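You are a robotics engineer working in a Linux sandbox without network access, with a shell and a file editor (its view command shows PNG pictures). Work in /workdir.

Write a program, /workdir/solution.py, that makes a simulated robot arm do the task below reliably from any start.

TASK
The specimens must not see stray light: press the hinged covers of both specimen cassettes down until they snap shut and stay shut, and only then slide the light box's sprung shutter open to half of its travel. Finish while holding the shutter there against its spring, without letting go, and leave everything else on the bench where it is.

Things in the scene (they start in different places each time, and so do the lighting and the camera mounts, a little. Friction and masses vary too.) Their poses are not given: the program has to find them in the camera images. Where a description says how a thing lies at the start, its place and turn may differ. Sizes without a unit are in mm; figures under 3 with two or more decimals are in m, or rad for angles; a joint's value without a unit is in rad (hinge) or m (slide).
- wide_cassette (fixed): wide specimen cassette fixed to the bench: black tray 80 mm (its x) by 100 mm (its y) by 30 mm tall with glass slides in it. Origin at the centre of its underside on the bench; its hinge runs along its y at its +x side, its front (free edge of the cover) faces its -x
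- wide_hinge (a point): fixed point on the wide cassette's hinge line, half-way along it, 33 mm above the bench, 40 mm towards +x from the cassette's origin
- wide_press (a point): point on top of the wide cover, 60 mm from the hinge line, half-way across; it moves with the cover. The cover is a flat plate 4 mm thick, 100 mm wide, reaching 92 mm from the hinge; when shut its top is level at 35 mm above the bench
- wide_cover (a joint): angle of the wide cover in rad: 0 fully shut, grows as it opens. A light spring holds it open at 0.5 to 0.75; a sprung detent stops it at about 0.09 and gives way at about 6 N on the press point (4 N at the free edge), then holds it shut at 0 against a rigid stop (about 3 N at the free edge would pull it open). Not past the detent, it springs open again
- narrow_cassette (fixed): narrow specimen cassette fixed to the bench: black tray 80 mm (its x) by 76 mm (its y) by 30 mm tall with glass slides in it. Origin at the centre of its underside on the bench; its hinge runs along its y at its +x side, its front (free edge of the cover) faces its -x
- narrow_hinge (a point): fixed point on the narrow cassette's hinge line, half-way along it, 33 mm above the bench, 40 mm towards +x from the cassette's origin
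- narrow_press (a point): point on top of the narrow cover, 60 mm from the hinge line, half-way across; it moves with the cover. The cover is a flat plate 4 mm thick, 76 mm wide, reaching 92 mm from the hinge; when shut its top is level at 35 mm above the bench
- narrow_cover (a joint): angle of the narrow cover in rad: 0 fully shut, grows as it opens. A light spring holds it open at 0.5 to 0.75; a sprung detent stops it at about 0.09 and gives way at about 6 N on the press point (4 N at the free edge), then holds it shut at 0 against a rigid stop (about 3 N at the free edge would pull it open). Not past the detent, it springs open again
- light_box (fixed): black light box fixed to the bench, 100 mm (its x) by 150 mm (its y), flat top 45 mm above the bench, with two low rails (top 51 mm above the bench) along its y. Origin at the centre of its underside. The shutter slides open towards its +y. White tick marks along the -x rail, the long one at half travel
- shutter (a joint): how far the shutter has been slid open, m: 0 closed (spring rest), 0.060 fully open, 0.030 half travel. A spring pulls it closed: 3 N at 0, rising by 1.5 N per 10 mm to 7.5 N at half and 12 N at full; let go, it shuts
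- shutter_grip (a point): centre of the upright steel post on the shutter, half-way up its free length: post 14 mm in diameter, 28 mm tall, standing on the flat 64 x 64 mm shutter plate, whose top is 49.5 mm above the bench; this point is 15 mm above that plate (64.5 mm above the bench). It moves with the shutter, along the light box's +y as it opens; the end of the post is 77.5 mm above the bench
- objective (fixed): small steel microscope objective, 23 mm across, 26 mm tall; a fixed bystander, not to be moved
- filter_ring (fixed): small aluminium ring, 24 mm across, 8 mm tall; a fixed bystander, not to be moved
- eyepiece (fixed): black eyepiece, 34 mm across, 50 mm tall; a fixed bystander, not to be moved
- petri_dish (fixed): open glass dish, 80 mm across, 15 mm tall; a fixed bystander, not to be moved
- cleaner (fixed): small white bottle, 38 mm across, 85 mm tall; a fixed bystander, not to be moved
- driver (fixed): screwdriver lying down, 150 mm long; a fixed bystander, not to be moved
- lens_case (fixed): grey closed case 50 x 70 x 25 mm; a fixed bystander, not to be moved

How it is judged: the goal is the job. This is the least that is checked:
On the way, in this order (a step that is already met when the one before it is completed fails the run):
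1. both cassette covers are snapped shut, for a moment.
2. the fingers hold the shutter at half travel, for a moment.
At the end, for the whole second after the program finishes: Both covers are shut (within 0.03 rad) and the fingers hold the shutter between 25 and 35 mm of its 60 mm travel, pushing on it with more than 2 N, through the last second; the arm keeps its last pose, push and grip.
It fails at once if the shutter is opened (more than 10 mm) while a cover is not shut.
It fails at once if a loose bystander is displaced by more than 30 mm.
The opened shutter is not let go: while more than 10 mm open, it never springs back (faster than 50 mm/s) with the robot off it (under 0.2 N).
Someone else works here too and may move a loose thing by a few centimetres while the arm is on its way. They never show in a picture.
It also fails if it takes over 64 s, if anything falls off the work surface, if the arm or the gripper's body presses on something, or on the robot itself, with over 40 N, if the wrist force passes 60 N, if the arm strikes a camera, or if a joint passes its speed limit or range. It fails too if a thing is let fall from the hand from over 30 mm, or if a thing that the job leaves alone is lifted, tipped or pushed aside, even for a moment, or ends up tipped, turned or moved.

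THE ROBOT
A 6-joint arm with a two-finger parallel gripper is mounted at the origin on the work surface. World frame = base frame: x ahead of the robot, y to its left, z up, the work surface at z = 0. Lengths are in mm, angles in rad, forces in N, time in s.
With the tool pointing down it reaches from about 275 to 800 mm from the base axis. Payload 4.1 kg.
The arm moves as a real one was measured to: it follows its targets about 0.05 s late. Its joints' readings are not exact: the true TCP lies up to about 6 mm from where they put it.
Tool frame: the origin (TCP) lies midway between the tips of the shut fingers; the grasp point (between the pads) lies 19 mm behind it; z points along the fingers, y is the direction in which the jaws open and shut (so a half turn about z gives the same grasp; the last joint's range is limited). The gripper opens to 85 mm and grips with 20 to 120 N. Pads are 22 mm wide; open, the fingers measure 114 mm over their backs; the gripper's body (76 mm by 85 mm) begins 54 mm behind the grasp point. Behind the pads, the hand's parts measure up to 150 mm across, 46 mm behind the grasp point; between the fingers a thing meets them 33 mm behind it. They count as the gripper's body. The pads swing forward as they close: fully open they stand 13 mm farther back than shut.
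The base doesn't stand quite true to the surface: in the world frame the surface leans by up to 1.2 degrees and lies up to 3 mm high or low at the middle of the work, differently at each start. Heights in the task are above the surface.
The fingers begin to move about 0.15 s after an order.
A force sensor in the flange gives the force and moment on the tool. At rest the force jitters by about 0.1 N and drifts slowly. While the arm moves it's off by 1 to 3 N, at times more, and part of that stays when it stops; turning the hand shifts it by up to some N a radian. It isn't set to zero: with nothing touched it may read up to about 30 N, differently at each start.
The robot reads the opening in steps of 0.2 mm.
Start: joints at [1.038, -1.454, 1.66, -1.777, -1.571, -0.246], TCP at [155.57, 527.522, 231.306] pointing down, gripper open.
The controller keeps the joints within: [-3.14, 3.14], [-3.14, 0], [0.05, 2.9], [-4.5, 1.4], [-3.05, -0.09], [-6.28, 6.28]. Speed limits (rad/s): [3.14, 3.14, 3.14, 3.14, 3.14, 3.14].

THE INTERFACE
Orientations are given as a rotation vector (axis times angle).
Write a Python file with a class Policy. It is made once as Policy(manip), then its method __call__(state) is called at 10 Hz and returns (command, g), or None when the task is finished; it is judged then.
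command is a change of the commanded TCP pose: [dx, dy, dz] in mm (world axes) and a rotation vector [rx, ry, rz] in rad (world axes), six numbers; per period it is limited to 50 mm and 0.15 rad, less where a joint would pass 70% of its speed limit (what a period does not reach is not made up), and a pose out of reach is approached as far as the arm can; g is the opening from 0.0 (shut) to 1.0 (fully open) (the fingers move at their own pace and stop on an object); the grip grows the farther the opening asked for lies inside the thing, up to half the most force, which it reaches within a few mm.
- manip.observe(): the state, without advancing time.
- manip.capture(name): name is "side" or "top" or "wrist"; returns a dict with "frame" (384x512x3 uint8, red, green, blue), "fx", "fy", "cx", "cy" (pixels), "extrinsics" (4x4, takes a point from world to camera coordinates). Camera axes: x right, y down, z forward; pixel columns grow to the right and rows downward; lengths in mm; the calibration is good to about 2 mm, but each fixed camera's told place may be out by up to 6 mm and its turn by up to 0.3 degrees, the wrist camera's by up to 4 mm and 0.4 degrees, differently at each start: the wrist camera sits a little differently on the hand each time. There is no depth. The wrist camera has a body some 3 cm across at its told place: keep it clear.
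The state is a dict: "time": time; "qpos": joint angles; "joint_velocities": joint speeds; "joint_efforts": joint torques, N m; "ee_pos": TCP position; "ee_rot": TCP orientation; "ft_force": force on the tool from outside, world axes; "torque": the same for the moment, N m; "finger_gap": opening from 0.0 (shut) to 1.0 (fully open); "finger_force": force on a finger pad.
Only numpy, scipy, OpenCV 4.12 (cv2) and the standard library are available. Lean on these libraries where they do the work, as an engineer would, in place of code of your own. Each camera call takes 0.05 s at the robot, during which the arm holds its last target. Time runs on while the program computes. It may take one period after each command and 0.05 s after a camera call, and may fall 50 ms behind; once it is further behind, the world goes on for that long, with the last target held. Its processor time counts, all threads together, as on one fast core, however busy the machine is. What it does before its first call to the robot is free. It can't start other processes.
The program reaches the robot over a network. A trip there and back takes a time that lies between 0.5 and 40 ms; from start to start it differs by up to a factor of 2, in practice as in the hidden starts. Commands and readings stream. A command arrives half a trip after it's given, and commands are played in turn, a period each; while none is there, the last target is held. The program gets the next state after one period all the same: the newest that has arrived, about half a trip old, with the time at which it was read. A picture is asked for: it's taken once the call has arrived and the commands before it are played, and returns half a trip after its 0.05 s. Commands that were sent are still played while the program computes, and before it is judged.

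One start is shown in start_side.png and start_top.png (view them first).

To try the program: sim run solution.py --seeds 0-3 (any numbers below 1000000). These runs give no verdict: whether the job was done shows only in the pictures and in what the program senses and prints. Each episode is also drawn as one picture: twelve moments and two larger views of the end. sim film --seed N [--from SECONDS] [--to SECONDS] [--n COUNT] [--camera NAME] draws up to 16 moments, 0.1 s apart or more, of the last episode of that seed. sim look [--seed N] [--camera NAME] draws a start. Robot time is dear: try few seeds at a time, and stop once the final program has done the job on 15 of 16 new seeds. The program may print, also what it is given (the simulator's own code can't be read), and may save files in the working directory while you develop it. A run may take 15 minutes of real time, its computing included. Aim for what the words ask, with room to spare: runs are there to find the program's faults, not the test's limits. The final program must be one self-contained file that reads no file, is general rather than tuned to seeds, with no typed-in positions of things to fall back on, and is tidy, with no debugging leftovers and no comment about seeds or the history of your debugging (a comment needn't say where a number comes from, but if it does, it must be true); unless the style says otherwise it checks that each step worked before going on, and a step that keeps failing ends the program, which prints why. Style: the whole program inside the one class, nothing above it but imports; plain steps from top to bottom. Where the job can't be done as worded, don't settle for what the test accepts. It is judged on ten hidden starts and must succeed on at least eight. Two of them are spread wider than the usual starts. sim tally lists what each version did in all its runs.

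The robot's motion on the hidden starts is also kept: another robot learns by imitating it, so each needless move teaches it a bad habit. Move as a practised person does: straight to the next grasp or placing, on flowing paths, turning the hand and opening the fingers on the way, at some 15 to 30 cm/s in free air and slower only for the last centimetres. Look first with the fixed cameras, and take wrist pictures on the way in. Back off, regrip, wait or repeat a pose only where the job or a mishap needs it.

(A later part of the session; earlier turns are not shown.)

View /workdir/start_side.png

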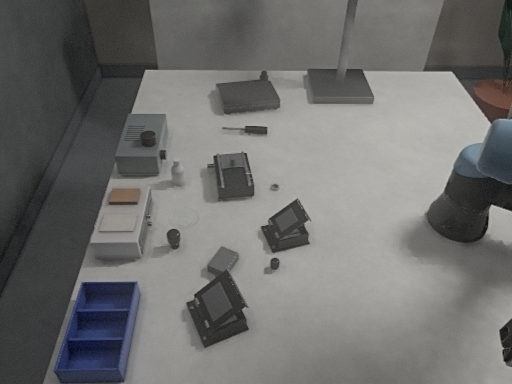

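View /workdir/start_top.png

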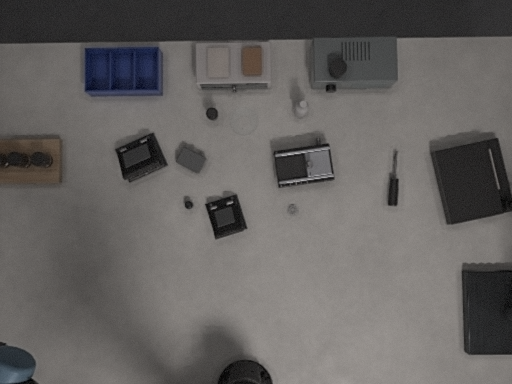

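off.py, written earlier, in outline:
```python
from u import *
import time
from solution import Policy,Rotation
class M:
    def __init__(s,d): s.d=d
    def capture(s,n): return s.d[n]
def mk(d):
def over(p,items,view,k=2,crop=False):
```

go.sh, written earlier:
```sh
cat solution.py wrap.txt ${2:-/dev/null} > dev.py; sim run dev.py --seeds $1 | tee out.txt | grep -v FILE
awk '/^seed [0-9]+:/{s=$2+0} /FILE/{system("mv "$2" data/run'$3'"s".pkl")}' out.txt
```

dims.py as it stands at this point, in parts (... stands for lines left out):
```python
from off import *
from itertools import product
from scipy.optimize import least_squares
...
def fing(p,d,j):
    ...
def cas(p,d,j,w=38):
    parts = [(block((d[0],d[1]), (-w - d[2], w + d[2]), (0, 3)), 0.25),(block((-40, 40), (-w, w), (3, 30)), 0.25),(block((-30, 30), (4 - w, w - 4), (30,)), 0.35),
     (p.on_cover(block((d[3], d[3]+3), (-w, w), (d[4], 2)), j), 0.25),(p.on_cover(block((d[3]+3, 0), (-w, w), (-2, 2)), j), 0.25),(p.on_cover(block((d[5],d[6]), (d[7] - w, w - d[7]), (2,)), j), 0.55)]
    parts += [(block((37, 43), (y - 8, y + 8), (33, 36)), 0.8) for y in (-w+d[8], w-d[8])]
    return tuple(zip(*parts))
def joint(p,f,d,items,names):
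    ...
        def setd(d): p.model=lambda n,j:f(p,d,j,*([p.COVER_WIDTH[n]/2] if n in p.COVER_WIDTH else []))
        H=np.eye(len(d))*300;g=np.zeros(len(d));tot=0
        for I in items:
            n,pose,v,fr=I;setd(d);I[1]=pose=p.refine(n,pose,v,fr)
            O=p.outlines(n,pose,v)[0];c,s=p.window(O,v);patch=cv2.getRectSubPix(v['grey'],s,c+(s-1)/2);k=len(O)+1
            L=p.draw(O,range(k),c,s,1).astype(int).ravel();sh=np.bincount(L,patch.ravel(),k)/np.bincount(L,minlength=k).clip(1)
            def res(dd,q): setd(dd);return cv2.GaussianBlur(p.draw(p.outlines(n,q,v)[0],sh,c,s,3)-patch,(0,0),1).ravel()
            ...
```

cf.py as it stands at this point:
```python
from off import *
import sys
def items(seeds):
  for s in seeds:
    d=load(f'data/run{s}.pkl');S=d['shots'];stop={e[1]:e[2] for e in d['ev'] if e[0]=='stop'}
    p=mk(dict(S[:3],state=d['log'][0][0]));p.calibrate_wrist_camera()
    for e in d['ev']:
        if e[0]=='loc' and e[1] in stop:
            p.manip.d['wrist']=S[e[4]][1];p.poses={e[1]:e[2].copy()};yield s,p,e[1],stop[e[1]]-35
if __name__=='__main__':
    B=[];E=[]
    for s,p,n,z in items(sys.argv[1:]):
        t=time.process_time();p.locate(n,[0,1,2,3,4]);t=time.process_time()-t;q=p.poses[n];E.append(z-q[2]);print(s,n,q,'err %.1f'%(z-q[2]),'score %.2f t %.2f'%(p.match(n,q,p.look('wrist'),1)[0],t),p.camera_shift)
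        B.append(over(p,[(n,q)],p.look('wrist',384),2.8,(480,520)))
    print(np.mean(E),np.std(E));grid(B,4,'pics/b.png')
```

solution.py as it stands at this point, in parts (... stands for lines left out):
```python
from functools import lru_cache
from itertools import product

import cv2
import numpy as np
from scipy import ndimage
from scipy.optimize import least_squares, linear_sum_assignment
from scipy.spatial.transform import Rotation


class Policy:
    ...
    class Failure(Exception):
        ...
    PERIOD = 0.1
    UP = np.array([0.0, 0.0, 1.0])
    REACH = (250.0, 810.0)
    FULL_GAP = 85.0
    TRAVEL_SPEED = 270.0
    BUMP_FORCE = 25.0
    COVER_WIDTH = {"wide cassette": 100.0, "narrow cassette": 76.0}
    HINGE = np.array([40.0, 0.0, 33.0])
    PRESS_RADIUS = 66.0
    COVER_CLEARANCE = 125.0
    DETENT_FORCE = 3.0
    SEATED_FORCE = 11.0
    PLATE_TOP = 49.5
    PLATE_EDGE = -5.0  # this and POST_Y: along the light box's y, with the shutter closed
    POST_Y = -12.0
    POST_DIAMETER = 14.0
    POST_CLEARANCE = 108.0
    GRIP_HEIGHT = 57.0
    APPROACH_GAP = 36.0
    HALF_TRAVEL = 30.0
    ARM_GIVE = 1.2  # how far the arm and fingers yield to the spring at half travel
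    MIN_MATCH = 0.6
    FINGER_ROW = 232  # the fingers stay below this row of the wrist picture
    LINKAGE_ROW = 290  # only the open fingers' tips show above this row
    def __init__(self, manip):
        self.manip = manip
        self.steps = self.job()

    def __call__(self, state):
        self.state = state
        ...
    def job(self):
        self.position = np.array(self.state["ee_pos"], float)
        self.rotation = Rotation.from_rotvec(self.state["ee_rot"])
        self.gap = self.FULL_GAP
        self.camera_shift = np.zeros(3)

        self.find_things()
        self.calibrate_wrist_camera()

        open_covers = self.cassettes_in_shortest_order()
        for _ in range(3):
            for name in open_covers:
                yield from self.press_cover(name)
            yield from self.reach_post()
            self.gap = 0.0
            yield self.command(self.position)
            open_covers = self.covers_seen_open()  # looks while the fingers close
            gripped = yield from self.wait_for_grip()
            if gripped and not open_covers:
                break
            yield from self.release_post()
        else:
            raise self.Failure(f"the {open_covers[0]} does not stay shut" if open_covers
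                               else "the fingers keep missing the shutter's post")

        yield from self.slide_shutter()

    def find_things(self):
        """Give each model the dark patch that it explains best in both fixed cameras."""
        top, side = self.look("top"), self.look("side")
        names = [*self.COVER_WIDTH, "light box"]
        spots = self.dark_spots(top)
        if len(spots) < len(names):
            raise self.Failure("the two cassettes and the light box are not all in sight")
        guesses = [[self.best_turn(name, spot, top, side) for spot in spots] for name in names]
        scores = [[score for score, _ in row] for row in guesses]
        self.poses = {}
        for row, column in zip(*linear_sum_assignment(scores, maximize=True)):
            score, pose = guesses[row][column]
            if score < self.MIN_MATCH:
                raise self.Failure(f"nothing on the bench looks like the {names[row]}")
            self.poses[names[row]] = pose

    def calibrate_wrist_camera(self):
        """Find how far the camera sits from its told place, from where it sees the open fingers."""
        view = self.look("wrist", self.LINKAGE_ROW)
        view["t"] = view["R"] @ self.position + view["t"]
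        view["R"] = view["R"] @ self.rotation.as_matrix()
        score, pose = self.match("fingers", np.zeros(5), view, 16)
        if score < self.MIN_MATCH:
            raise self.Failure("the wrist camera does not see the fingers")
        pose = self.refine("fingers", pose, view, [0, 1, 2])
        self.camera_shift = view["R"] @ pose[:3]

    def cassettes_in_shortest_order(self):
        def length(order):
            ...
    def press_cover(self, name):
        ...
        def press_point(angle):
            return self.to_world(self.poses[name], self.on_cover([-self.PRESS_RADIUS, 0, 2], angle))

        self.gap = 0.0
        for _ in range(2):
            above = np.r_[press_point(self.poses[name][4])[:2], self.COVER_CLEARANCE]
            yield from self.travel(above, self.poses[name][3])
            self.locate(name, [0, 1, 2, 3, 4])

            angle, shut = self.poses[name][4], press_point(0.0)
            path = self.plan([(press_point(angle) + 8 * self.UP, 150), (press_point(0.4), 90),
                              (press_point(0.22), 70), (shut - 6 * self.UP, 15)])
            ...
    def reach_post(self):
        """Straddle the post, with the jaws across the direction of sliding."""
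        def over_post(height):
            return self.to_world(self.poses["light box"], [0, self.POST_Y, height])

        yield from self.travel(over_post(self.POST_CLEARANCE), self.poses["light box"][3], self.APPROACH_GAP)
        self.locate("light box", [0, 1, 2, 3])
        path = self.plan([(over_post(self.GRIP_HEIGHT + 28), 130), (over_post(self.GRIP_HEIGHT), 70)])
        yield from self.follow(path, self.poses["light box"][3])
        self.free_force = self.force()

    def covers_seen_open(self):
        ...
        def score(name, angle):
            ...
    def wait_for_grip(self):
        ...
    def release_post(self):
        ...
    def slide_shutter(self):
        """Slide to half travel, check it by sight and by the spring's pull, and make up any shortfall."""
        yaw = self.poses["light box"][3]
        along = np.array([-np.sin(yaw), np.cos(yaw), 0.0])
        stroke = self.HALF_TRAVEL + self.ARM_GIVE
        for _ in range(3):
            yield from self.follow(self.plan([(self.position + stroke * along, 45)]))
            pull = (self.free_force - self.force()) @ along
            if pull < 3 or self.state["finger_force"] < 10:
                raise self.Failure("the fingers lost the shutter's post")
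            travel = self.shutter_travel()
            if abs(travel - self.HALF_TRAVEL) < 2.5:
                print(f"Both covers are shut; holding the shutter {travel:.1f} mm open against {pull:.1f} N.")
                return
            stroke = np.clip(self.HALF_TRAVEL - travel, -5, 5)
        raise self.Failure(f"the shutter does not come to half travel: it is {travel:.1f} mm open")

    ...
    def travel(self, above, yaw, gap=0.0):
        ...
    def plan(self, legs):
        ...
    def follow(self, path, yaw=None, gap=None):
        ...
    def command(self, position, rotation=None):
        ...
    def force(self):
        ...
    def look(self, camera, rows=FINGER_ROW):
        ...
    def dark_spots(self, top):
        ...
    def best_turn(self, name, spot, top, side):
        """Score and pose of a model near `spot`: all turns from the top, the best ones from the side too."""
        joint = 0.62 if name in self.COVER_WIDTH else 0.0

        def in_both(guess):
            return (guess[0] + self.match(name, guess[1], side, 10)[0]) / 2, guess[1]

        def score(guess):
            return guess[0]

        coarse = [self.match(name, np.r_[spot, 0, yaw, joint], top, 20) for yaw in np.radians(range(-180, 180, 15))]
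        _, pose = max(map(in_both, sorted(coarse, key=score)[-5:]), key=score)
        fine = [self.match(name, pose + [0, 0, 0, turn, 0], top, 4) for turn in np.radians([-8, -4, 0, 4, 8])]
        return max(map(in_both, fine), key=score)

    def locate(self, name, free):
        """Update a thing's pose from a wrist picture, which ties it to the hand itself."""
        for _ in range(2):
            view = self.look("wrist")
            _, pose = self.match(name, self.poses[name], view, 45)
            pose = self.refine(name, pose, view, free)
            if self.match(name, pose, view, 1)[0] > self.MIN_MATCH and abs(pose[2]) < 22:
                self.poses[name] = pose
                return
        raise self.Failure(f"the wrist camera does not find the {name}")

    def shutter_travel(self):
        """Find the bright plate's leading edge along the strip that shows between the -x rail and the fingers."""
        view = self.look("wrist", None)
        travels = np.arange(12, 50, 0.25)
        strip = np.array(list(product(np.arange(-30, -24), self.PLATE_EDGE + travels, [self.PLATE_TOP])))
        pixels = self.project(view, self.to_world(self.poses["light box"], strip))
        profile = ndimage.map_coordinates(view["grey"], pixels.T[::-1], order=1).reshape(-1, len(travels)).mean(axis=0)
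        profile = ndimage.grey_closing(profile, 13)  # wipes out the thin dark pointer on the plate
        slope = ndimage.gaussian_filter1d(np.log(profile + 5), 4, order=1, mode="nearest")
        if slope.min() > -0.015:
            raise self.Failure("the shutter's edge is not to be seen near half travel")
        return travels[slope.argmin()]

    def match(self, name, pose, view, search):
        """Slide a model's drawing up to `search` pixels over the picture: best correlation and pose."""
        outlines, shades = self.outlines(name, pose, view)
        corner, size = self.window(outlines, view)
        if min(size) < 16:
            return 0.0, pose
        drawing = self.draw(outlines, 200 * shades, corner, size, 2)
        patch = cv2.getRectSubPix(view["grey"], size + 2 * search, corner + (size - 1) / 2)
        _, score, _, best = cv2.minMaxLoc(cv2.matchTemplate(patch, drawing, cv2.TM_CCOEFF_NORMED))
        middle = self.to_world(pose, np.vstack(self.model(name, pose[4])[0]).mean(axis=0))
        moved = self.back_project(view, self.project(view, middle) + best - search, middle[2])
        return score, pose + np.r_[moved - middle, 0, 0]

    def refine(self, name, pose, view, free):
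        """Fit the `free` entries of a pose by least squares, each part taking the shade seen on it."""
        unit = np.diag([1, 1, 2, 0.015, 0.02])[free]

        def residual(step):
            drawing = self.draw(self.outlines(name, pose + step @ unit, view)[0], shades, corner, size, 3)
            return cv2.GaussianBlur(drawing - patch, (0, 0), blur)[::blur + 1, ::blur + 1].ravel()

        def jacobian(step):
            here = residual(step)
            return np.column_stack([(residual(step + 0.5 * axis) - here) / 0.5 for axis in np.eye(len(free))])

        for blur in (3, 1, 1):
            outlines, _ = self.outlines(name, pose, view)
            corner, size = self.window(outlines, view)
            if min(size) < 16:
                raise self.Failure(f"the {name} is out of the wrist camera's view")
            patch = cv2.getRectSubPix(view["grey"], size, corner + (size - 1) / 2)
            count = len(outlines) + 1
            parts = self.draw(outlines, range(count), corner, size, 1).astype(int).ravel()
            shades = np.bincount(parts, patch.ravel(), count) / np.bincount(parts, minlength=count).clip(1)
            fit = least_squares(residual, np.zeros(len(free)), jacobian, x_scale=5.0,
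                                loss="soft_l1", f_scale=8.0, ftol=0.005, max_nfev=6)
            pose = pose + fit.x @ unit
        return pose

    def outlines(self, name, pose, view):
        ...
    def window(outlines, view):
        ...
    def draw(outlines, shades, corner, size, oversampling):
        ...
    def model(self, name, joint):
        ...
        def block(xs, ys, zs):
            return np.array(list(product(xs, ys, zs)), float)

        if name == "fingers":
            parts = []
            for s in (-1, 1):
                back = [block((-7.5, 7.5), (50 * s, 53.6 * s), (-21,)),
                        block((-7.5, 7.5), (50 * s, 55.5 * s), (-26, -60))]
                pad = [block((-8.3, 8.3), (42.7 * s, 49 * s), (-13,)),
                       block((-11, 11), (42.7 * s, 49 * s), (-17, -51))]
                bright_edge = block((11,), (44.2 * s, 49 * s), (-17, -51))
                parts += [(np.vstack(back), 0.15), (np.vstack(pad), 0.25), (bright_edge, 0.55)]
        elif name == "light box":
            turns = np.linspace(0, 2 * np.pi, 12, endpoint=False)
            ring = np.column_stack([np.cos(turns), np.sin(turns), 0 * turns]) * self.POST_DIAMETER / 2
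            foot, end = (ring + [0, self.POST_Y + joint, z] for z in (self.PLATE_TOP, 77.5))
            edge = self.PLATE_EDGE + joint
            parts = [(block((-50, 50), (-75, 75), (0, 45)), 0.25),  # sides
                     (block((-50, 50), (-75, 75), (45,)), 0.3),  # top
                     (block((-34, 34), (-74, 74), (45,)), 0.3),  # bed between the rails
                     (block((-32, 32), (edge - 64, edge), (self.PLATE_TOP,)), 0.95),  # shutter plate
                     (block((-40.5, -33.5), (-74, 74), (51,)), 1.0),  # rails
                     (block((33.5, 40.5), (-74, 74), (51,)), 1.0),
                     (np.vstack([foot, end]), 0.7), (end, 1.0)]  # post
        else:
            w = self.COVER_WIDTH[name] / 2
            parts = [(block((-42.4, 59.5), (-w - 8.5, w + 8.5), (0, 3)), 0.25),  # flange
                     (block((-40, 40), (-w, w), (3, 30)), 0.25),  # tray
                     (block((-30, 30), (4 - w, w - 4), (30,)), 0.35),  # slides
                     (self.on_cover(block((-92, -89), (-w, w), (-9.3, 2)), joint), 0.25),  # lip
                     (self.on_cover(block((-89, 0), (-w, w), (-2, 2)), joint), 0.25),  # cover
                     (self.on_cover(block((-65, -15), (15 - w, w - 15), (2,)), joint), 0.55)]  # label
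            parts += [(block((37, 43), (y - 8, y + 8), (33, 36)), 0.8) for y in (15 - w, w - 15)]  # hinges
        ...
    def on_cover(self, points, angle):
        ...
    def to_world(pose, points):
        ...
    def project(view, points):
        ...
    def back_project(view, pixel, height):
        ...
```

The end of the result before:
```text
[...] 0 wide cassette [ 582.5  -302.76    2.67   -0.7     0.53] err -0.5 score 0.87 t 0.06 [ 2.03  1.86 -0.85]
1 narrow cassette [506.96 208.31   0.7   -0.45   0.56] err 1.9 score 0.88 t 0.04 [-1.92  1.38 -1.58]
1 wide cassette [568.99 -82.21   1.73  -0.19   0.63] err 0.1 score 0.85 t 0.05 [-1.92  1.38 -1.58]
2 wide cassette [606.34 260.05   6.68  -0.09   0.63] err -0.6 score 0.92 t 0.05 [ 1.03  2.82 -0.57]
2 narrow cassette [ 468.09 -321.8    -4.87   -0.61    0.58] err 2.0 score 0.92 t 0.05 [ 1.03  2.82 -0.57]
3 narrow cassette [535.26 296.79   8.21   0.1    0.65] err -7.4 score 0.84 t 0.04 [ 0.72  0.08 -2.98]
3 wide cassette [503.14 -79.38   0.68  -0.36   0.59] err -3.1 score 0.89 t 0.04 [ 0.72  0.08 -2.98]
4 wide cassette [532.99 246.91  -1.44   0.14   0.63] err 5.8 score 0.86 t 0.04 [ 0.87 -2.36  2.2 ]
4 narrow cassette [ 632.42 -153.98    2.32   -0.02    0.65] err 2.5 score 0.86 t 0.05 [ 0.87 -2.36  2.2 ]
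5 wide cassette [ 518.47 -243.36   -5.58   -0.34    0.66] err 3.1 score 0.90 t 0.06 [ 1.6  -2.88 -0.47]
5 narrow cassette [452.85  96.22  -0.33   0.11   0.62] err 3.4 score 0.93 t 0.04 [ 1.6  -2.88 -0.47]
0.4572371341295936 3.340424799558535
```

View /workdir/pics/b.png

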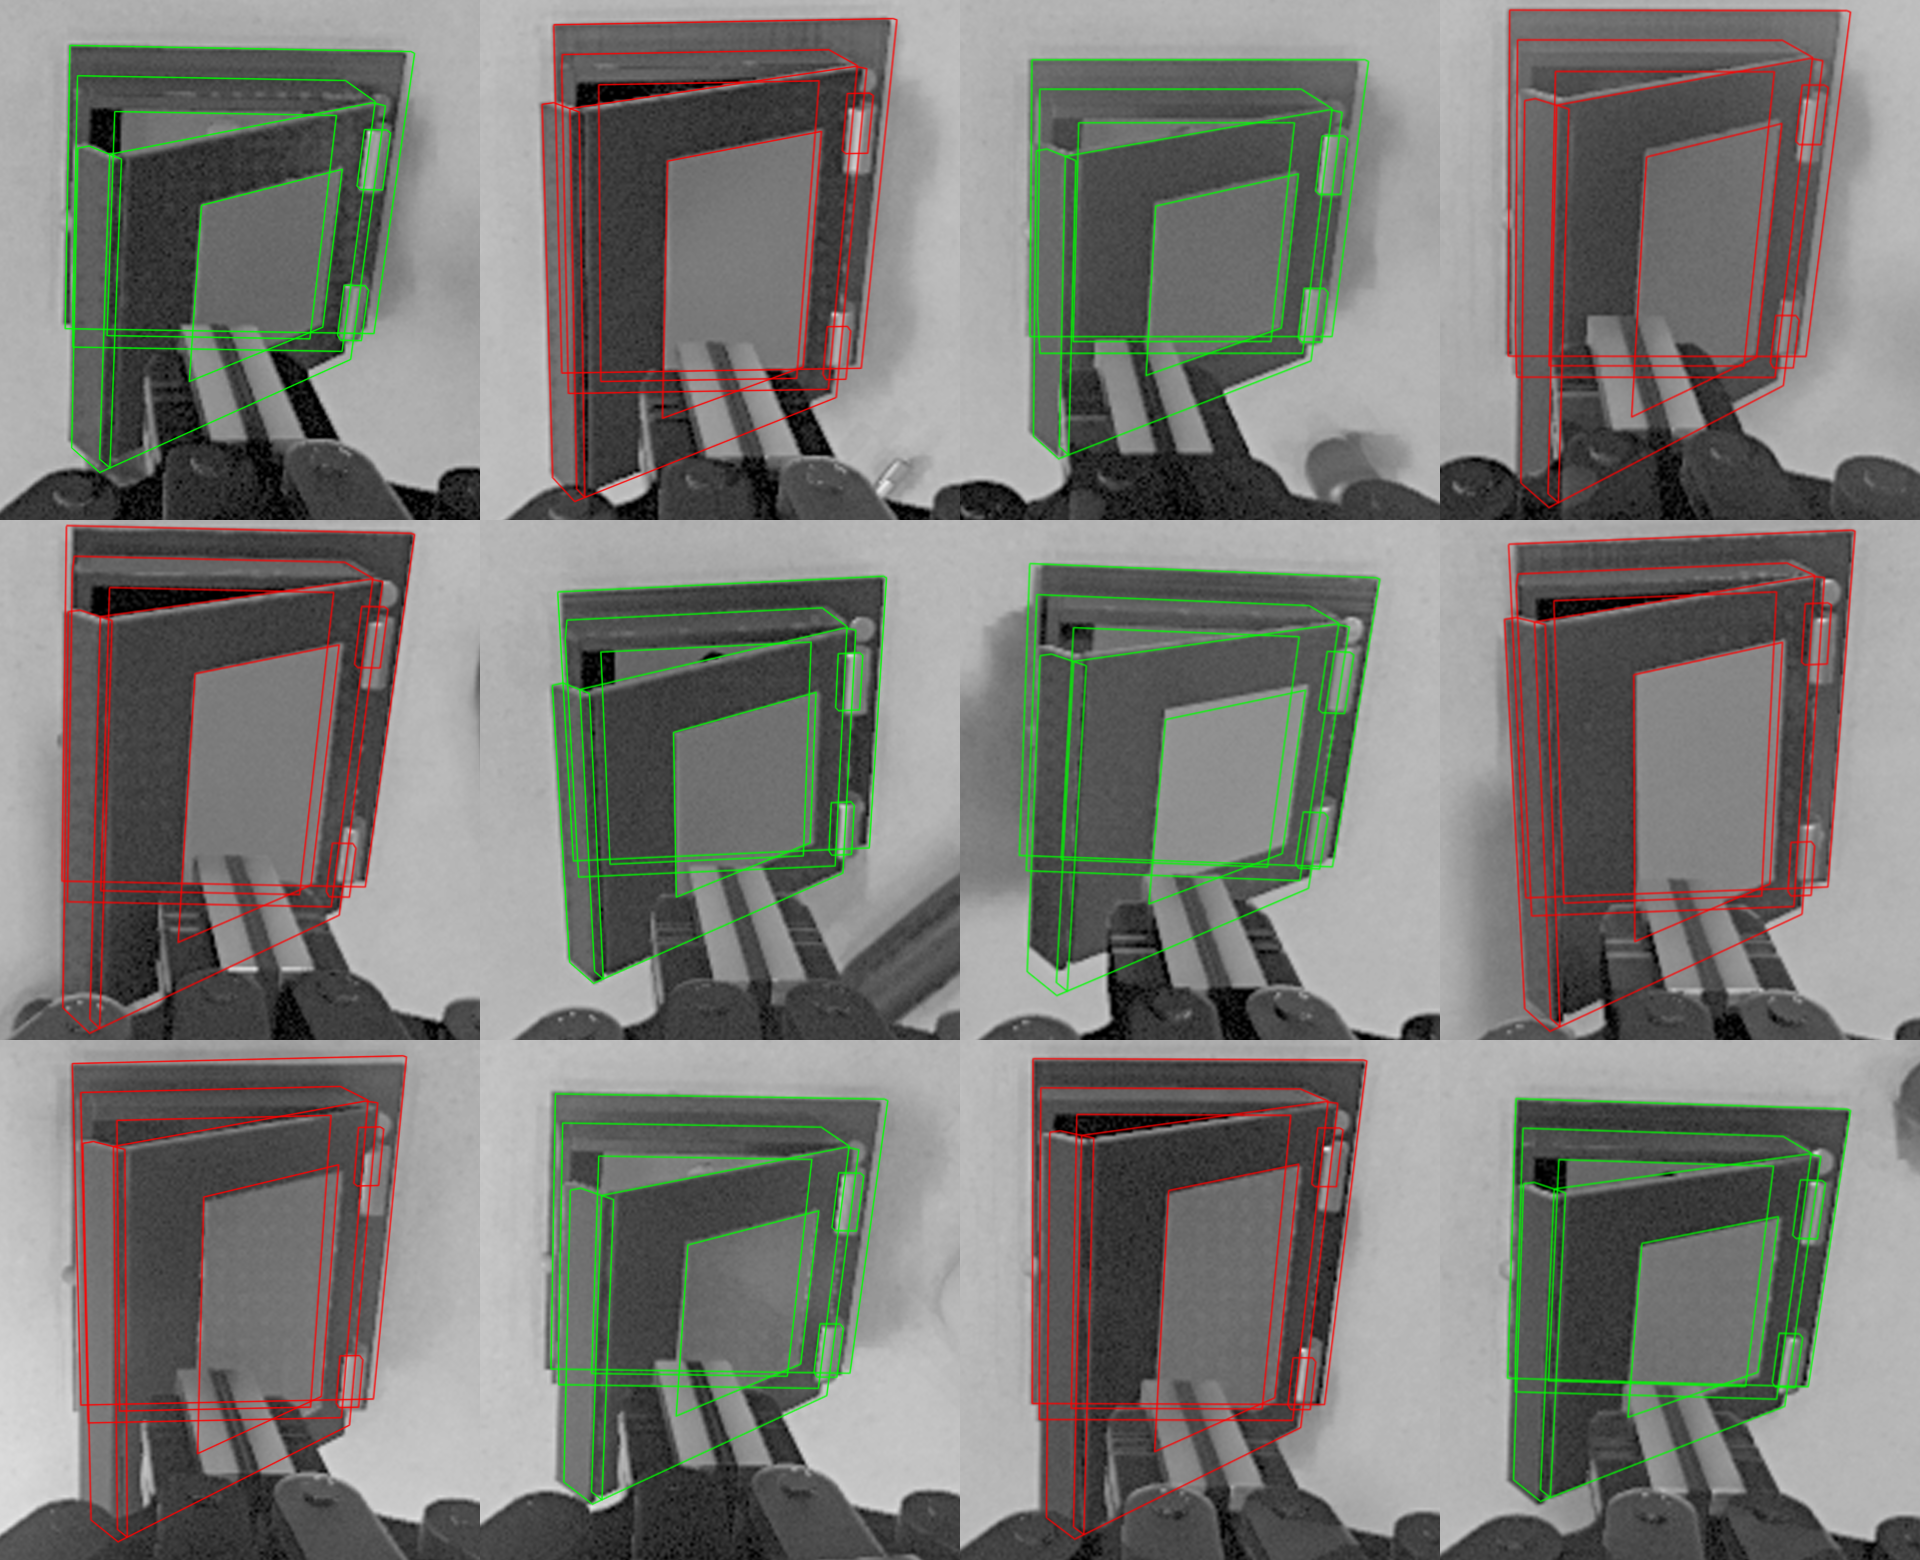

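```bash
cd /workdir; export OPENBLAS_NUM_THREADS=1; python3 - <<'E'
s=open('solution.py').read()
s=s.replace('''            return cv2.GaussianBlur(drawing - patch, (0, 0), blur)[::blur + 1, ::blur + 1].ravel()
''','''            error = cv2.GaussianBlur(drawing - patch, (0, 0), blur)[::blur, ::blur]
            return 2 * (error - cv2.GaussianBlur(error, (0, 0), 1.5))[::2, ::2].ravel()
''').replace('''each part taking the shade seen on it."""''','''each part taking the shade seen on it.

        Only the edges in the difference count, so that shadows do not pull the outline.
        """''').replace("for blur in (3, 1, 1)","for blur in (3, 2, 1, 1)")
s=s.replace("(y - 8, y + 8), (33, 36)), 0.8) for y in (15 - w, w - 15)]","(0.38 * y, 0.82 * y), (33, 36)), 0.8) for y in (-w, w)]")
open('solution.py','w').write(s)
E
python3 cf.py 0 1 2 3 4 5
sed -i 's/return cv2.GaussianBlur(p.draw(p.outlines(n,q,v)\[0\],sh,c,s,3)-patch,(0,0),1).ravel()/e=cv2.GaussianBlur(p.draw(p.outlines(n,q,v)[0],sh,c,s,3)-patch,(0,0),1);return 2*(e-cv2.GaussianBlur(e,(0,0),1.5)).ravel()/; s/(y - 8, y + 8), (33, 36)), 0.8) for y in (-w+d\[8\], w-d\[8\])/(.38*y,.82*y), (33, 36)), 0.8) for y in (-w,w)/' dims.py
cat > d2.py <<'E'
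from dims import *
from cf import items
I=[]
for s,p,n,z in items(range(6)):
    p.locate(n,[0,1,2,3,4]);q=p.poses[n];q[2]=z;I.append([n,q,p.look('wrist'),[0,1,3,4]])
joint(p,cas,[-42.4,59.5,8.5,-92,-9.3,-65,-15,15],I,0)
print(np.array([i[1][2]-p.refine(i[0],i[1]*[1,1,0,1,1],i[2],[0,1,2,3,4])[2] for i in I]))
E
python3 d2.py
```

```text
0 narrow cassette [499.06 165.31   8.77  -0.73   0.64] err -1.8 score 0.87 t 0.07 [ 2.    1.94 -1.33]
0 wide cassette [ 581.68 -302.08    1.06   -0.7     0.55] err 1.1 score 0.87 t 0.08 [ 2.    1.94 -1.33]
1 narrow cassette [506.82 209.01   3.31  -0.46   0.55] err -0.7 score 0.88 t 0.05 [-1.94  1.47 -1.38]
1 wide cassette [568.25 -81.84   1.06  -0.2    0.65] err 0.7 score 0.85 t 0.06 [-1.94  1.47 -1.38]
2 wide cassette [607.   259.47   5.01  -0.09   0.61] err 1.1 score 0.91 t 0.05 [ 1.18  2.73 -0.16]
2 narrow cassette [ 467.43 -321.79   -5.22   -0.62    0.59] err 2.4 score 0.92 t 0.05 [ 1.18  2.73 -0.16]
3 narrow cassette [539.26 295.79  -1.3    0.1    0.6 ] err 2.1 score 0.84 t 0.05 [ 0.81  0.06 -2.87]
3 wide cassette [503.77 -80.06  -2.    -0.36   0.59] err -0.4 score 0.88 t 0.05 [ 0.81  0.06 -2.87]
4 wide cassette [532.78 245.64  -2.68   0.13   0.64] err 7.0 score 0.88 t 0.04 [ 0.8  -1.98  1.59]
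4 narrow cassette [ 630.79 -153.96    0.42   -0.03    0.68] err 4.4 score 0.87 t 0.06 [ 0.8  -1.98  1.59]
5 wide cassette [ 518.18 -244.     -6.91   -0.34    0.66] err 4.5 score 0.91 t 0.06 [ 1.58 -3.2  -0.15]
5 narrow cassette [452.92  95.63  -0.62   0.11   0.62] err 3.7 score 0.93 t 0.05 [ 1.58 -3.2  -0.15]
2.007360941891678 2.4306616461025574
[-42.38  59.01   8.33 -92.1   -9.88 -65.49 -14.72  14.66] 48.21745
[-42.23  58.46   8.25 -92.28 -10.51 -65.83 -14.8   14.64] 44.974655
[-42.25  57.97   8.2  -92.44 -10.97 -66.07 -15.17  14.68] 41.696636
[-42.51  57.53   8.18 -92.65 -11.28 -66.36 -15.7   14.68] 40.195568
[-42.87  57.07   8.16 -92.96 -11.51 -66.76 -16.28  14.66] 39.3804
[-43.2   56.72   8.14 -93.24 -11.64 -67.15 -16.74  14.63] 38.5956
[-43.4   56.52   8.12 -93.46 -11.7  -67.41 -17.07  14.59] 38.157494
[-43.5   56.41   8.11 -93.59 -11.72 -67.57 -17.23  14.58] 37.956505
[-1.64 -0.02  0.85 -0.46 -1.1   0.69  0.22 -2.37  0.3  -0.36 -0.51 -0.42]
```

```bash
cd /workdir; export OPENBLAS_NUM_THREADS=1; sed -i 's/\[-42.4,59.5,8.5,-92,-9.3,-65,-15,15\]/[-44,56,8,-94,-12,-68,-18,14.5]/' d2.py; python3 d2.py | tail -3
python3 - <<'E'
s=open('solution.py').read()
s=s.replace("(-42.4, 59.5), (-w - 8.5, w + 8.5)","(-44, 56), (-w - 8, w + 8)").replace("(-92, -89), (-w, w), (-9.3, 2)","(-94, -91), (-w, w), (-12, 2)").replace("block((-89, 0)","block((-92, 0)").replace("(-65, -15), (15 - w, w - 15)","(-68, -18), (14.5 - w, w - 14.5)")
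s=s.replace('''            yield from self.follow(self.plan([(self.position + stroke * along, 45)]))
''','''            path = self.plan([(self.position + stroke * along, 40)])
            for step in np.diff([self.position, *path], axis=0):
                load = self.force() - self.free_force
                if -load @ along > self.BUMP_FORCE:
                    raise self.Failure("the shutter is jammed")
                across = load - (load @ along) * along  # give way to the rails
                yield self.command(self.position + step + np.clip(self.COMPLIANCE * across, -0.5, 0.5))
''').replace('''    ARM_GIVE''','''    COMPLIANCE = 0.02  # mm per period for each N across the direction of sliding
    ARM_GIVE''')
s=s.replace("(shut - 6 * self.UP, 15)","(shut - 5 * self.UP, 15)")
open('solution.py','w').write(s)
E
python3 cf.py 0 1 2 3 4 5
cat > bf.py <<'E'
from off import *
import sys
rng=np.random.default_rng(0)
for s in sys.argv[1:]:
    d=load(f'data/run{s}.pkl');S=d['shots'];p=mk(dict(S[:3],state=d['log'][0][0]));p.calibrate_wrist_camera()
    for e in d['ev']:
        if e[0]=='loc':
            p.manip.d['wrist']=S[e[4]][1];R=[];box=e[1]=='light box'
            for k in range(12):
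                p.poses={e[1]:e[3]+rng.uniform(-1,1,5)*[20,20,14,.09,0 if box else .14]}
                try: p.locate(e[1],[0,1,2,3]+[4]*(not box));R.append(p.poses[e[1]]-e[3])
                except p.Failure: print('FAIL')
            R=np.array(R)*[1,1,1,57,1];print(s,e[1][:6],np.median(R,0),'range',np.ptp(R,axis=0))
E
python3 bf.py 0 1 2 3 4 5; python3 off.py | grep -v '^   '
```

```text
[-43.62  56.29   8.07 -94.03 -11.64 -68.04 -17.54  14.51] 37.90727
[-43.61  56.3    8.07 -94.02 -11.64 -68.04 -17.53  14.51] 37.922012
[-1.56  0.28  2.18 -0.33 -1.1   0.86 -0.16 -2.22  0.28 -0.12 -0.39 -0.35]
0 narrow cassette [500.58 164.4    8.6   -0.73   0.65] err -1.6 score 0.88 t 0.09 [ 2.    1.94 -1.33]
0 wide cassette [ 584.16 -303.64    1.66   -0.7     0.55] err 0.5 score 0.89 t 0.10 [ 2.    1.94 -1.33]
1 narrow cassette [507.94 208.72   1.12  -0.45   0.59] err 1.5 score 0.89 t 0.08 [-1.94  1.47 -1.38]
1 wide cassette [570.   -81.49   1.86  -0.2    0.66] err -0.1 score 0.87 t 0.09 [-1.94  1.47 -1.38]
2 wide cassette [609.52 260.06   7.06  -0.09   0.61] err -1.0 score 0.93 t 0.09 [ 1.18  2.73 -0.16]
2 narrow cassette [ 470.17 -322.88   -3.78   -0.62    0.59] err 0.9 score 0.95 t 0.08 [ 1.18  2.73 -0.16]
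3 narrow cassette [541.38 296.78   0.8    0.1    0.59] err 0.0 score 0.83 t 0.08 [ 0.81  0.06 -2.87]
3 wide cassette [506.27 -80.34  -0.2   -0.36   0.59] err -2.2 score 0.90 t 0.08 [ 0.81  0.06 -2.87]
4 wide cassette [534.4  246.82   1.08   0.13   0.63] err 3.2 score 0.90 t 0.07 [ 0.8  -1.98  1.59]
4 narrow cassette [ 632.45 -152.77    4.51   -0.03    0.68] err 0.3 score 0.88 t 0.08 [ 0.8  -1.98  1.59]
5 wide cassette [ 519.88 -243.68   -2.23   -0.34    0.66] err -0.2 score 0.92 t 0.09 [ 1.58 -3.2  -0.15]
5 narrow cassette [454.59  96.84   3.22   0.11   0.62] err -0.2 score 0.95 t 0.08 [ 1.58 -3.2  -0.15]
0.10618567428509407 1.36817158075207
FAIL
0 narrow [ 1.05 -0.44 -0.31 -0.09  0.03] range [0.48 0.79 4.1  0.28 0.15]
0 wide c [ 1.67 -0.88 -0.99  0.06  0.02] range [0.03 0.07 0.17 0.02 0.  ]
0 light  [-0.02  0.17 -0.63 -0.11  0.  ] range [0.07 0.2  0.16 0.1  0.  ]
1 narrow [ 1.1   0.19 -0.24 -0.12  0.03] range [0.25 0.56 1.84 0.14 0.16]
1 wide c [ 1.03  0.66  0.27 -0.13  0.02] range [0.19 0.23 1.39 0.14 0.25]
1 light  [0.17 1.13 0.28 0.04 0.  ] range [0.1  0.61 0.58 0.13 0.  ]
2 wide c [ 3.18 -0.01  0.35  0.22 -0.02] range [1.37 0.63 3.95 0.03 0.17]
2 narrow [ 2.07 -1.08  1.09 -0.07  0.01] range [0.2  0.37 1.33 0.04 0.07]
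2 light  [-0.19 -0.11  0.32 -0.02  0.  ] range [0.2  0.32 0.42 0.08 0.  ]
3 narrow [ 5.98  0.04 -7.08  0.26 -0.06] range [0.48 0.16 1.31 0.08 0.  ]
3 wide c [ 3.14 -0.97 -0.92  0.16 -0.  ] range [0.06 0.05 0.21 0.03 0.  ]
3 light  [-0.    0.17  0.05  0.02  0.  ] range [0.08 0.11 0.16 0.07 0.  ]
4 wide c [ 0.32  0.17  4.97 -1.14  0.02] range [1.3  0.48 3.23 1.82 0.33]
4 narrow [ 0.04  1.2   2.13 -0.68  0.03] range [ 3.74  1.81 10.19  0.19  0.15]
4 light  [-0.23 -0.98 -0.89 -0.11  0.  ] range [0.04 0.06 0.14 0.03 0.  ]
5 wide c [ 1.42 -0.33  3.29 -0.21  0.  ] range [0.05 0.05 0.29 0.04 0.17]
5 narrow [ 1.72  0.62  3.56 -0.12 -0.  ] range [0.34 0.15 0.94 0.06 0.17]
FAIL
FAIL
5 light  [ 0.08 -0.32  0.28  0.02  0.  ] range [0.07 0.07 0.15 0.09 0.  ]
0 t 0.71 0.03 [ 2.    1.91 -1.32] [[0.49, 0.9, 0.65, 0.78, 0.61, 0.68, 0.44], [0.57, 0.77, 0.66, 0.91, 0.6, 0.6, 0.44], [0.55, 0.67, 0.84, 0.66, 0.52, 0.48, 0.4]]
1 t 0.90 0.04 [-1.93  1.48 -1.34] [[0.49, 0.92, 0.55, 0.78, 0.67, 0.63, 0.65, 0.44], [0.55, 0.79, 0.55, 0.93, 0.68, 0.62, 0.6, 0.38], [0.52, 0.65, 0.52, 0.67, 0.82, 0.53, 0.46, 0.37]]
2 t 0.75 0.03 [ 1.15  2.72 -0.2 ] [[0.28, 0.9, 0.77, 0.69, 0.58, 0.59, 0.41], [0.32, 0.75, 0.86, 0.7, 0.59, 0.56, 0.4], [0.24, 0.55, 0.64, 0.86, 0.49, 0.45, 0.36]]
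3 t 0.70 0.03 [ 0.82  0.06 -2.85] [[0.47, 0.67, 0.71, 0.56, 0.89, 0.62, 0.67, 0.19], [0.43, 0.65, 0.86, 0.57, 0.77, 0.63, 0.64, 0.21], [0.39, 0.76, 0.58, 0.51, 0.65, 0.55, 0.51, 0.23]]
4 t 0.91 0.05 [ 0.79 -1.99  1.68] [[0.5, 0.75, 0.58, 0.83, 0.56, 0.64, 0.35, 0.62, 0.41], [0.59, 0.91, 0.61, 0.77, 0.57, 0.61, 0.29, 0.58, 0.39], [0.56, 0.69, 0.78, 0.54, 0.51, 0.45, 0.31, 0.46, 0.36]]
5 t 0.75 0.04 [ 1.59 -3.22 -0.23] [[0.89, 0.41, 0.51, 0.78, 0.58, 0.63, 0.43, 0.43], [0.79, 0.27, 0.51, 0.89, 0.58, 0.59, 0.43, 0.43], [0.62, 0.65, 0.77, 0.61, 0.52, 0.49, 0.37, 0.38]]
6 t 0.68 0.03 [ 1.92  0.62 -3.92] [[0.6, 0.73, 0.88, 0.62, 0.63, 0.45], [0.61, 0.91, 0.78, 0.58, 0.58, 0.44], [0.84, 0.57, 0.67, 0.47, 0.46, 0.41]]
7 t 0.78 0.03 [-0.39  0.12 -2.34] [[0.52, 0.51, 0.61, 0.55, 0.86, 0.68, 0.61, 0.66, 0.34], [0.49, 0.6, 0.61, 0.56, 0.71, 0.84, 0.61, 0.64, 0.35], [0.4, 0.55, 0.77, 0.54, 0.57, 0.52, 0.54, 0.47, 0.35]]
c1 [500.87 163.49   3.74  -0.73   0.62] 0.053674999000000057 0.908852756023407
c2 [500.56 164.08   7.42  -0.73   0.65] 0.04635117599999994 0.8863940834999084
c3 [500.14 165.53  10.95  -0.73   0.  ] 0.03312495000000126 0.8522104024887085
b0 [495.79 -72.46   1.07  -0.08   0.  ] 0.031090073999999746 0.8612698316574097
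b1 [496.12 -71.99   1.07  -0.07   0.  ] 0.07017710300000068 0.9026362299919128
b2 [496.27 -72.41   1.29  -0.07   0.  ] 0.054185087000000465 0.9267056584358215
```

```bash
cd /workdir; export OPENBLAS_NUM_THREADS=1; python3 - <<'E'
s=open('solution.py').read()
a=s.index("    def locate");b=s.index("    def shutter_travel")
s=s[:a]+'''    def locate(self, name):
        """Update a thing's pose from a wrist picture, which ties it to the hand itself."""
        hinged = name in self.COVER_WIDTH
        joints = np.linspace(0.5, 0.75, 5) if hinged else [0.0]
        for search in (45, 70):
            view = self.look("wrist")
            x, y, _, yaw, _ = self.match(name, self.poses[name], view, search)[1]
            _, pose = max((self.match(name, np.array([x, y, z, yaw, joint]), view, 10)
                           for z, joint in product((-9, 0, 9), joints)), key=itemgetter(0))
            pose = self.refine(name, pose, view, 5 if hinged else 4)
            if self.match(name, pose, view, 1)[0] > self.MIN_MATCH and abs(pose[2]) < 22:
                break
        else:
            raise self.Failure(f"the wrist camera does not find the {name}")

        # The top camera's error is much the same for the things not yet seen from close by.
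        self.seen_close.add(name)
        for other in self.poses.keys() - self.seen_close:
            self.poses[other][:2] += pose[:2] - self.poses[name][:2]
        self.poses[name] = pose

'''+s[b:]
s=s.replace("self.locate(name, [0, 1, 2, 3, 4])","self.locate(name)").replace('self.locate("light box", [0, 1, 2, 3])','self.locate("light box")').replace("view, [0, 1, 2])","view, 3)")
s=s.replace("Fit the `free` entries","Fit the first `free` entries").replace("0.02])[free]","0.02])[:free]").replace("len(free)","free")
s=s.replace('''        def score(guess):
            return guess[0]

''','').replace("key=score","key=itemgetter(0)").replace("import product\n","import product\nfrom operator import itemgetter\n")
s=s.replace("        self.poses = {}\n","").replace("        self.camera_shift = np.zeros(3)\n","").replace('''        self.manip = manip
''','''        self.manip = manip
        self.poses = {}
        self.seen_close = set()
        self.camera_shift = np.zeros(3)
''')
open('solution.py','w').write(s)
E
sed -i 's/p.locate(n,\[0,1,2,3,4\])/p.locate(n)/' cf.py; sed -i 's/p.locate(e\[1\],\[0,1,2,3\]+\[4\]\*(not box))/p.locate(e[1])/' bf.py; sed -i 's/locate(s,n,fr)/locate(s,n)/; s/locate(n,fr)/locate(n)/' wrap.txt
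python3 cf.py 0 1 2 3 4 5 | tail -4; python3 bf.py 0 1 2 3 4 5
```

```text
4 narrow cassette [ 632.46 -152.77    4.45   -0.03    0.68] err 0.4 score 0.88 t 0.09 [ 0.8  -1.98  1.59]
5 wide cassette [ 519.89 -243.68   -2.31   -0.34    0.66] err -0.1 score 0.92 t 0.10 [ 1.58 -3.2  -0.15]
5 narrow cassette [454.59  96.83   3.14   0.11   0.62] err -0.1 score 0.95 t 0.11 [ 1.58 -3.2  -0.15]
0.1858987384052961 1.4009110329379455
0 narrow [ 1.06 -0.45 -0.24 -0.07  0.03] range [0.03 0.12 0.42 0.06 0.  ]
0 wide c [ 1.67 -0.88 -0.98  0.06  0.02] range [0.05 0.11 0.28 0.03 0.  ]
0 light  [-0.02  0.15 -0.64 -0.12  0.  ] range [0.08 0.33 0.19 0.17 0.  ]
1 narrow [ 1.08  0.2  -0.33 -0.08  0.03] range [0.24 0.59 1.87 0.15 0.  ]
1 wide c [ 1.04  0.64  0.03 -0.15  0.02] range [0.12 0.08 0.69 0.15 0.  ]
1 light  [0.16 1.07 0.32 0.03 0.  ] range [0.06 0.26 0.38 0.05 0.  ]
2 wide c [ 3.19 -0.01  0.34  0.22 -0.02] range [0.04 0.04 0.13 0.02 0.  ]
2 narrow [ 2.08 -1.09  1.06 -0.07  0.01] range [0.06 0.19 0.51 0.02 0.  ]
2 light  [-0.17 -0.12  0.3  -0.01  0.  ] range [0.17 0.37 0.47 0.05 0.  ]
3 narrow [ 5.84  0.08 -6.65  0.27 -0.06] range [0.4  0.14 1.04 0.07 0.  ]
3 wide c [ 3.14 -0.97 -0.9   0.15 -0.  ] range [0.04 0.05 0.19 0.02 0.  ]
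3 light  [-0.01  0.17  0.05  0.02  0.  ] range [0.04 0.07 0.15 0.04 0.  ]
4 wide c [ 0.35  0.16  4.86 -1.12  0.02] range [1.   0.21 2.3  0.5  0.02]
4 narrow [ 0.04  1.2   2.14 -0.68  0.03] range [0.03 0.04 0.15 0.02 0.  ]
4 light  [-0.23 -0.97 -0.9  -0.11  0.  ] range [0.03 0.08 0.15 0.04 0.  ]
5 wide c [ 1.42 -0.32  3.29 -0.21  0.  ] range [0.03 0.04 0.14 0.08 0.  ]
5 narrow [ 1.73  0.62  3.55 -0.12 -0.  ] range [0.03 0.01 0.11 0.06 0.  ]
5 light  [ 0.06 -0.36  0.31  0.01  0.  ] range [ 0.88 33.63  0.42  0.89  0.  ]
```

```bash
cd /workdir; export OPENBLAS_NUM_THREADS=1; cat > bx.py <<'E'
from off import *
import sys
rng=np.random.default_rng(1);B=[]
for s in sys.argv[1:]:
    d=load(f'data/run{s}.pkl');S=d['shots'];p=mk(dict(S[:3],state=d['log'][0][0]));p.calibrate_wrist_camera();n='light box'
    e=[e for e in d['ev'] if e[1]==n][0];p.manip.d['wrist']=S[e[4]][1];v=p.look('wrist');print(s,'score',p.match(n,e[3],v,2)[0]);bad=e[3]
    for k in range(30):
        dd=rng.uniform(-1,1,5)*[20,20,14,.09,0];p.poses={n:e[3]+dd}
        try:
            p.locate(n);r=p.poses[n]-e[3]
            if abs(r).max()>2.5: print('  bad',dd,r,p.match(n,p.poses[n],v,1)[0]);bad=p.poses[n]
        except p.Failure: print('  FAIL',dd)
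    B.append(over(p,[(n,bad)],p.look('wrist',384),1.2))
grid(B,3,'pics/b.png')
E
python3 bx.py 0 1 2 3 4 5
```

View /workdir/pics/b.png

```text
0 score 0.9213457703590393
1 score 0.9083777666091919
2 score 0.9265918135643005
3 score 0.9213519096374512
4 score 0.8726436495780945
5 score 0.9025107622146606
  bad [ 14.09 -13.96  -8.38   0.03  -0.  ] [ -0.44 -30.34  -0.32  -0.01   0.  ] 0.6448961496353149
  bad [-12.29  -5.3  -13.55  -0.01  -0.  ] [ -0.09 -11.89   0.36  -0.     0.  ] 0.7855150699615479
```

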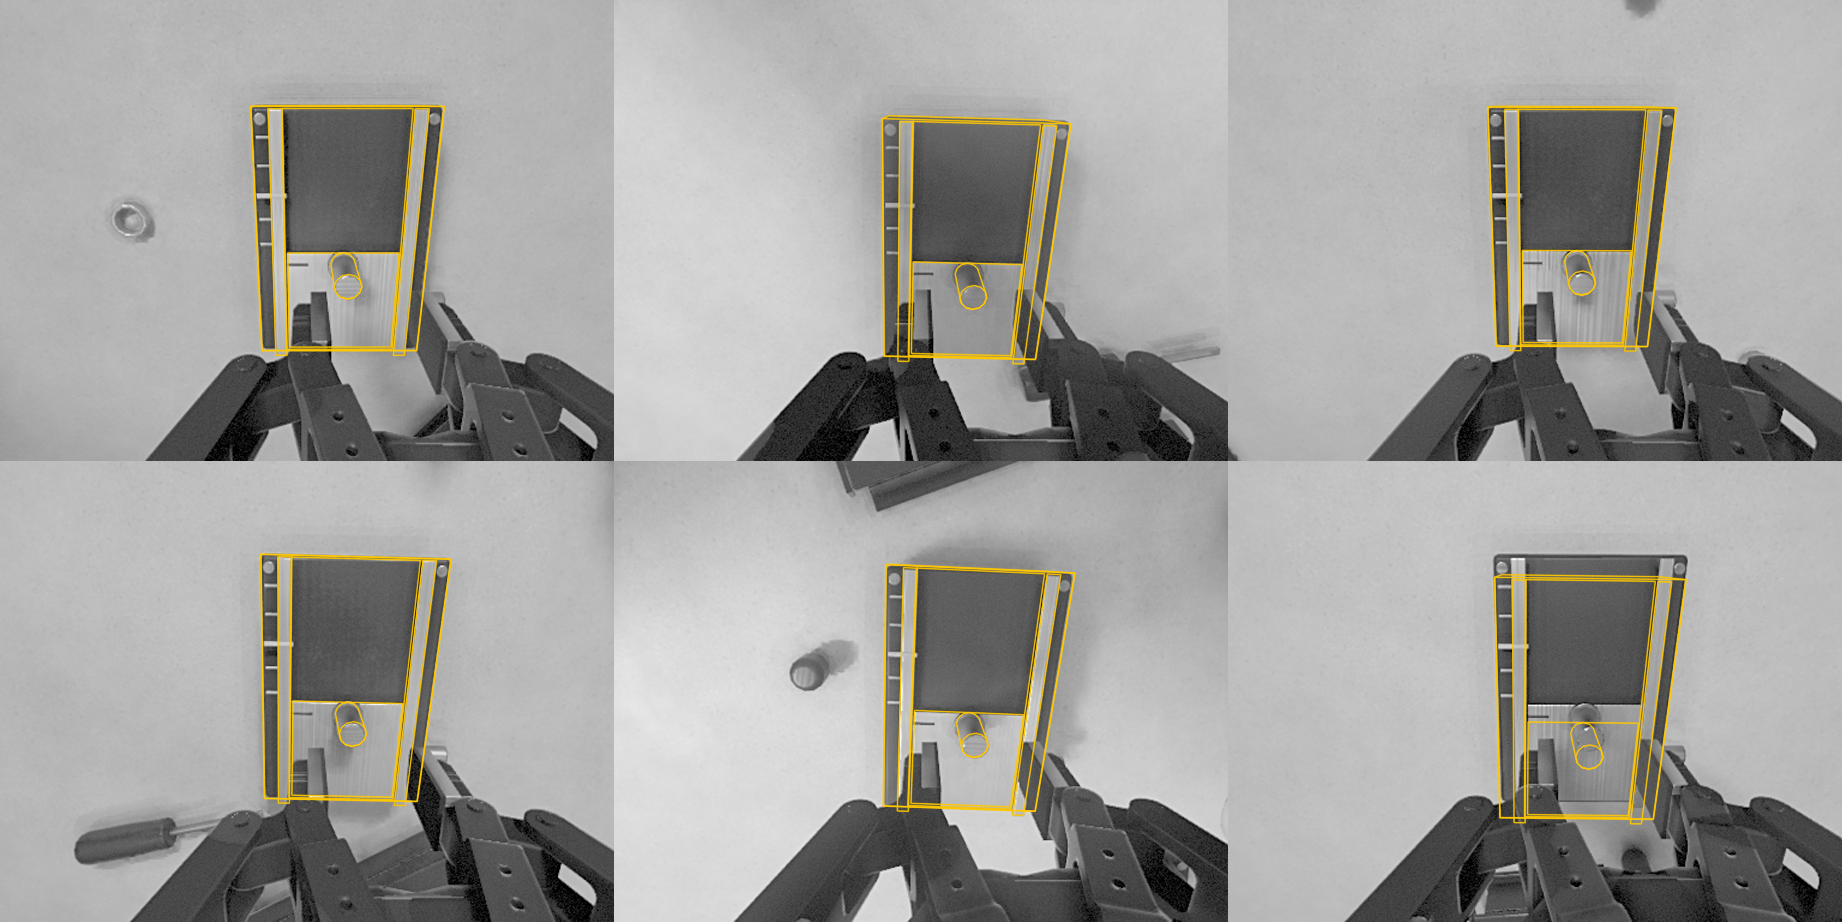

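```bash
cd /workdir; export OPENBLAS_NUM_THREADS=1; python3 - <<'E'
s=open('solution.py').read()
a=s.index("            x, y, _, yaw, _ = self.match");b=s.index("            pose = self.refine(name, pose, view, 5")
s=s[:a]+'''            pose = self.poses[name]
            _, pose = self.best_match(name, [np.r_[pose[:2], z, pose[3:]] for z in heights], view, search)
            _, pose = self.best_match(name, [np.r_[pose[:2], z, pose[3], joint]
                                             for z, joint in product(heights, joints)], view, 14)
'''+s[b:]
s=s.replace("        joints = np.linspace(0.5","        heights = (-9, 0, 9)\n        joints = np.linspace(0.5")
s=s.replace('''    def match(self''','''    def best_match(self, name, poses, view, search):
        return max((self.match(name, pose, view, search) for pose in poses), key=itemgetter(0))

    def match(self''')
open('solution.py','w').write(s)
E
python3 bx.py 0 1 2 3 4 5; python3 cf.py 0 1 2 3 4 5 | tail -2; bash go.sh 6-9
```

```text
0 score 0.9213457703590393
1 score 0.9083777666091919
2 score 0.9265918135643005
3 score 0.9213519096374512
4 score 0.8726436495780945
5 score 0.9025107622146606
5 narrow cassette [454.59  96.83   3.14   0.11   0.62] err -0.1 score 0.95 t 0.08 [ 1.58 -3.2  -0.15]
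0.010735086095969662 1.2493659483326303
seed 6: ran (16.57 s, 0.54 s of it while the program computed)
  peaks (forces smoothed over 0.04 s; joint_speed as a share of its limit): {'wrist_N': 13.11, 'joint_speed': 0.28}
  printed:
    4.3 wide cassette [ 471.66 -281.51    3.19   -0.21    0.64] change [-1.62 -2.18  3.19 -0.02  0.02]
       stop - seen 1.8
    8.8 narrow cassette [493.8   83.22   3.48   0.05   0.62] change [ 4.55 -0.55  3.48 -0.02 -0.  ]
       stop - seen 2.3
    12.5 light box [526.8  328.61   3.04   0.12   0.  ] change [ 0.68 -0.69  3.04 -0.    0.  ]
       open: []
       grip force [2.6  0.4  0.53] gap 12.1
    Both covers are shut; holding the shutter 28.8 mm open against 8.0 N.
       end force [ 0.39 -7.65  1.46] moved [-0.04 30.17  0.24] pad 62
seed 7: ran (15.36 s, 0.7 s of it while the program computed)
  peaks (forces smoothed over 0.04 s; joint_speed as a share of its limit): {'wrist_N': 16.76, 'joint_speed': 0.25}
  printed:
    3.1 narrow cassette [481.92 178.22   6.78   0.01   0.59] change [ 3.55 -0.5   6.78  0.01 -0.03]
       stop - seen -1.0
    7.5 wide cassette [ 507.35 -140.67    2.14    0.08    0.58] change [-4.73 -1.89  2.14  0.01 -0.04]
       stop - seen -1.2
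    11.3 light box [597.72  22.19   1.76  -0.05   0.  ] change [ 0.87 -0.33  1.76  0.02  0.  ]
       open: []
       grip force [-7.71  0.3   6.47] gap 12.1
    Both covers are shut; holding the shutter 29.2 mm open against 8.0 N.
       end force [-0.48 -7.71  0.71] moved [-0.18 30.13  0.55] pad 60
seed 8: ran (14.8 s, 0.33 s of it while the program computed)
  peaks (forces smoothed over 0.04 s; joint_speed as a share of its limit): {'wrist_N': 20.81, 'joint_speed': 0.33}
  printed:
    2.2 wide cassette [403.37 294.71   1.96   0.27   0.59] change [ 2.66  2.9   1.96  0.01 -0.03]
       stop - seen 0.1
    6.7 narrow cassette [454.63 -68.04   0.55  -0.63   0.63] change [-2.01 -4.65  0.55  0.03  0.01]
       stop - seen 1.4
    10.7 light box [ 527.51 -317.38   -0.8    -0.04    0.  ] change [ 2.11  0.77 -0.8  -0.04  0.  ]
       open: []
       grip force [-3.79  1.79  4.24] gap 12.1
    Both covers are shut; holding the shutter 29.8 mm open against 7.8 N.
       end force [-0.81 -7.84 -0.95] moved [-0.24 30.08 -0.1 ] pad 60
seed 9: ran (16.29 s, 0.44 s of it while the program computed)
  peaks (forces smoothed over 0.04 s; joint_speed as a share of its limit): {'wrist_N': 21.73, 'joint_speed': 0.25}
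  printed:
    2.8 narrow cassette [554.6  265.89  -2.31  -0.15   0.64] change [-3.68 -4.19 -2.31 -0.03  0.02]
       stop - seen 1.8
    8.0 wide cassette [ 506.77 -297.86    2.59    0.3     0.61] change [-2.97 -0.68  2.59 -0.03 -0.01]
       stop - seen 1.4
    12.2 light box [462.48  67.59  -1.87   0.02   0.  ] change [-0.11  0.31 -1.87 -0.05  0.  ]
       open: []
       grip force [-3.62  0.24  5.79] gap 12.1
    Both covers are shut; holding the shutter 29.0 mm open against 7.5 N.
       end force [ 0.04 -7.71 -0.88] moved [-0.09 30.23 -0.08] pad 60
seed 6 drawn, picture: /workdir/pics/film_19_6.png
seed 7 drawn, picture: /workdir/pics/film_19_7.png
seed 8 drawn, picture: /workdir/pics/film_19_8.png
seed 9 drawn, picture: /workdir/pics/film_19_9.png
4 run
```

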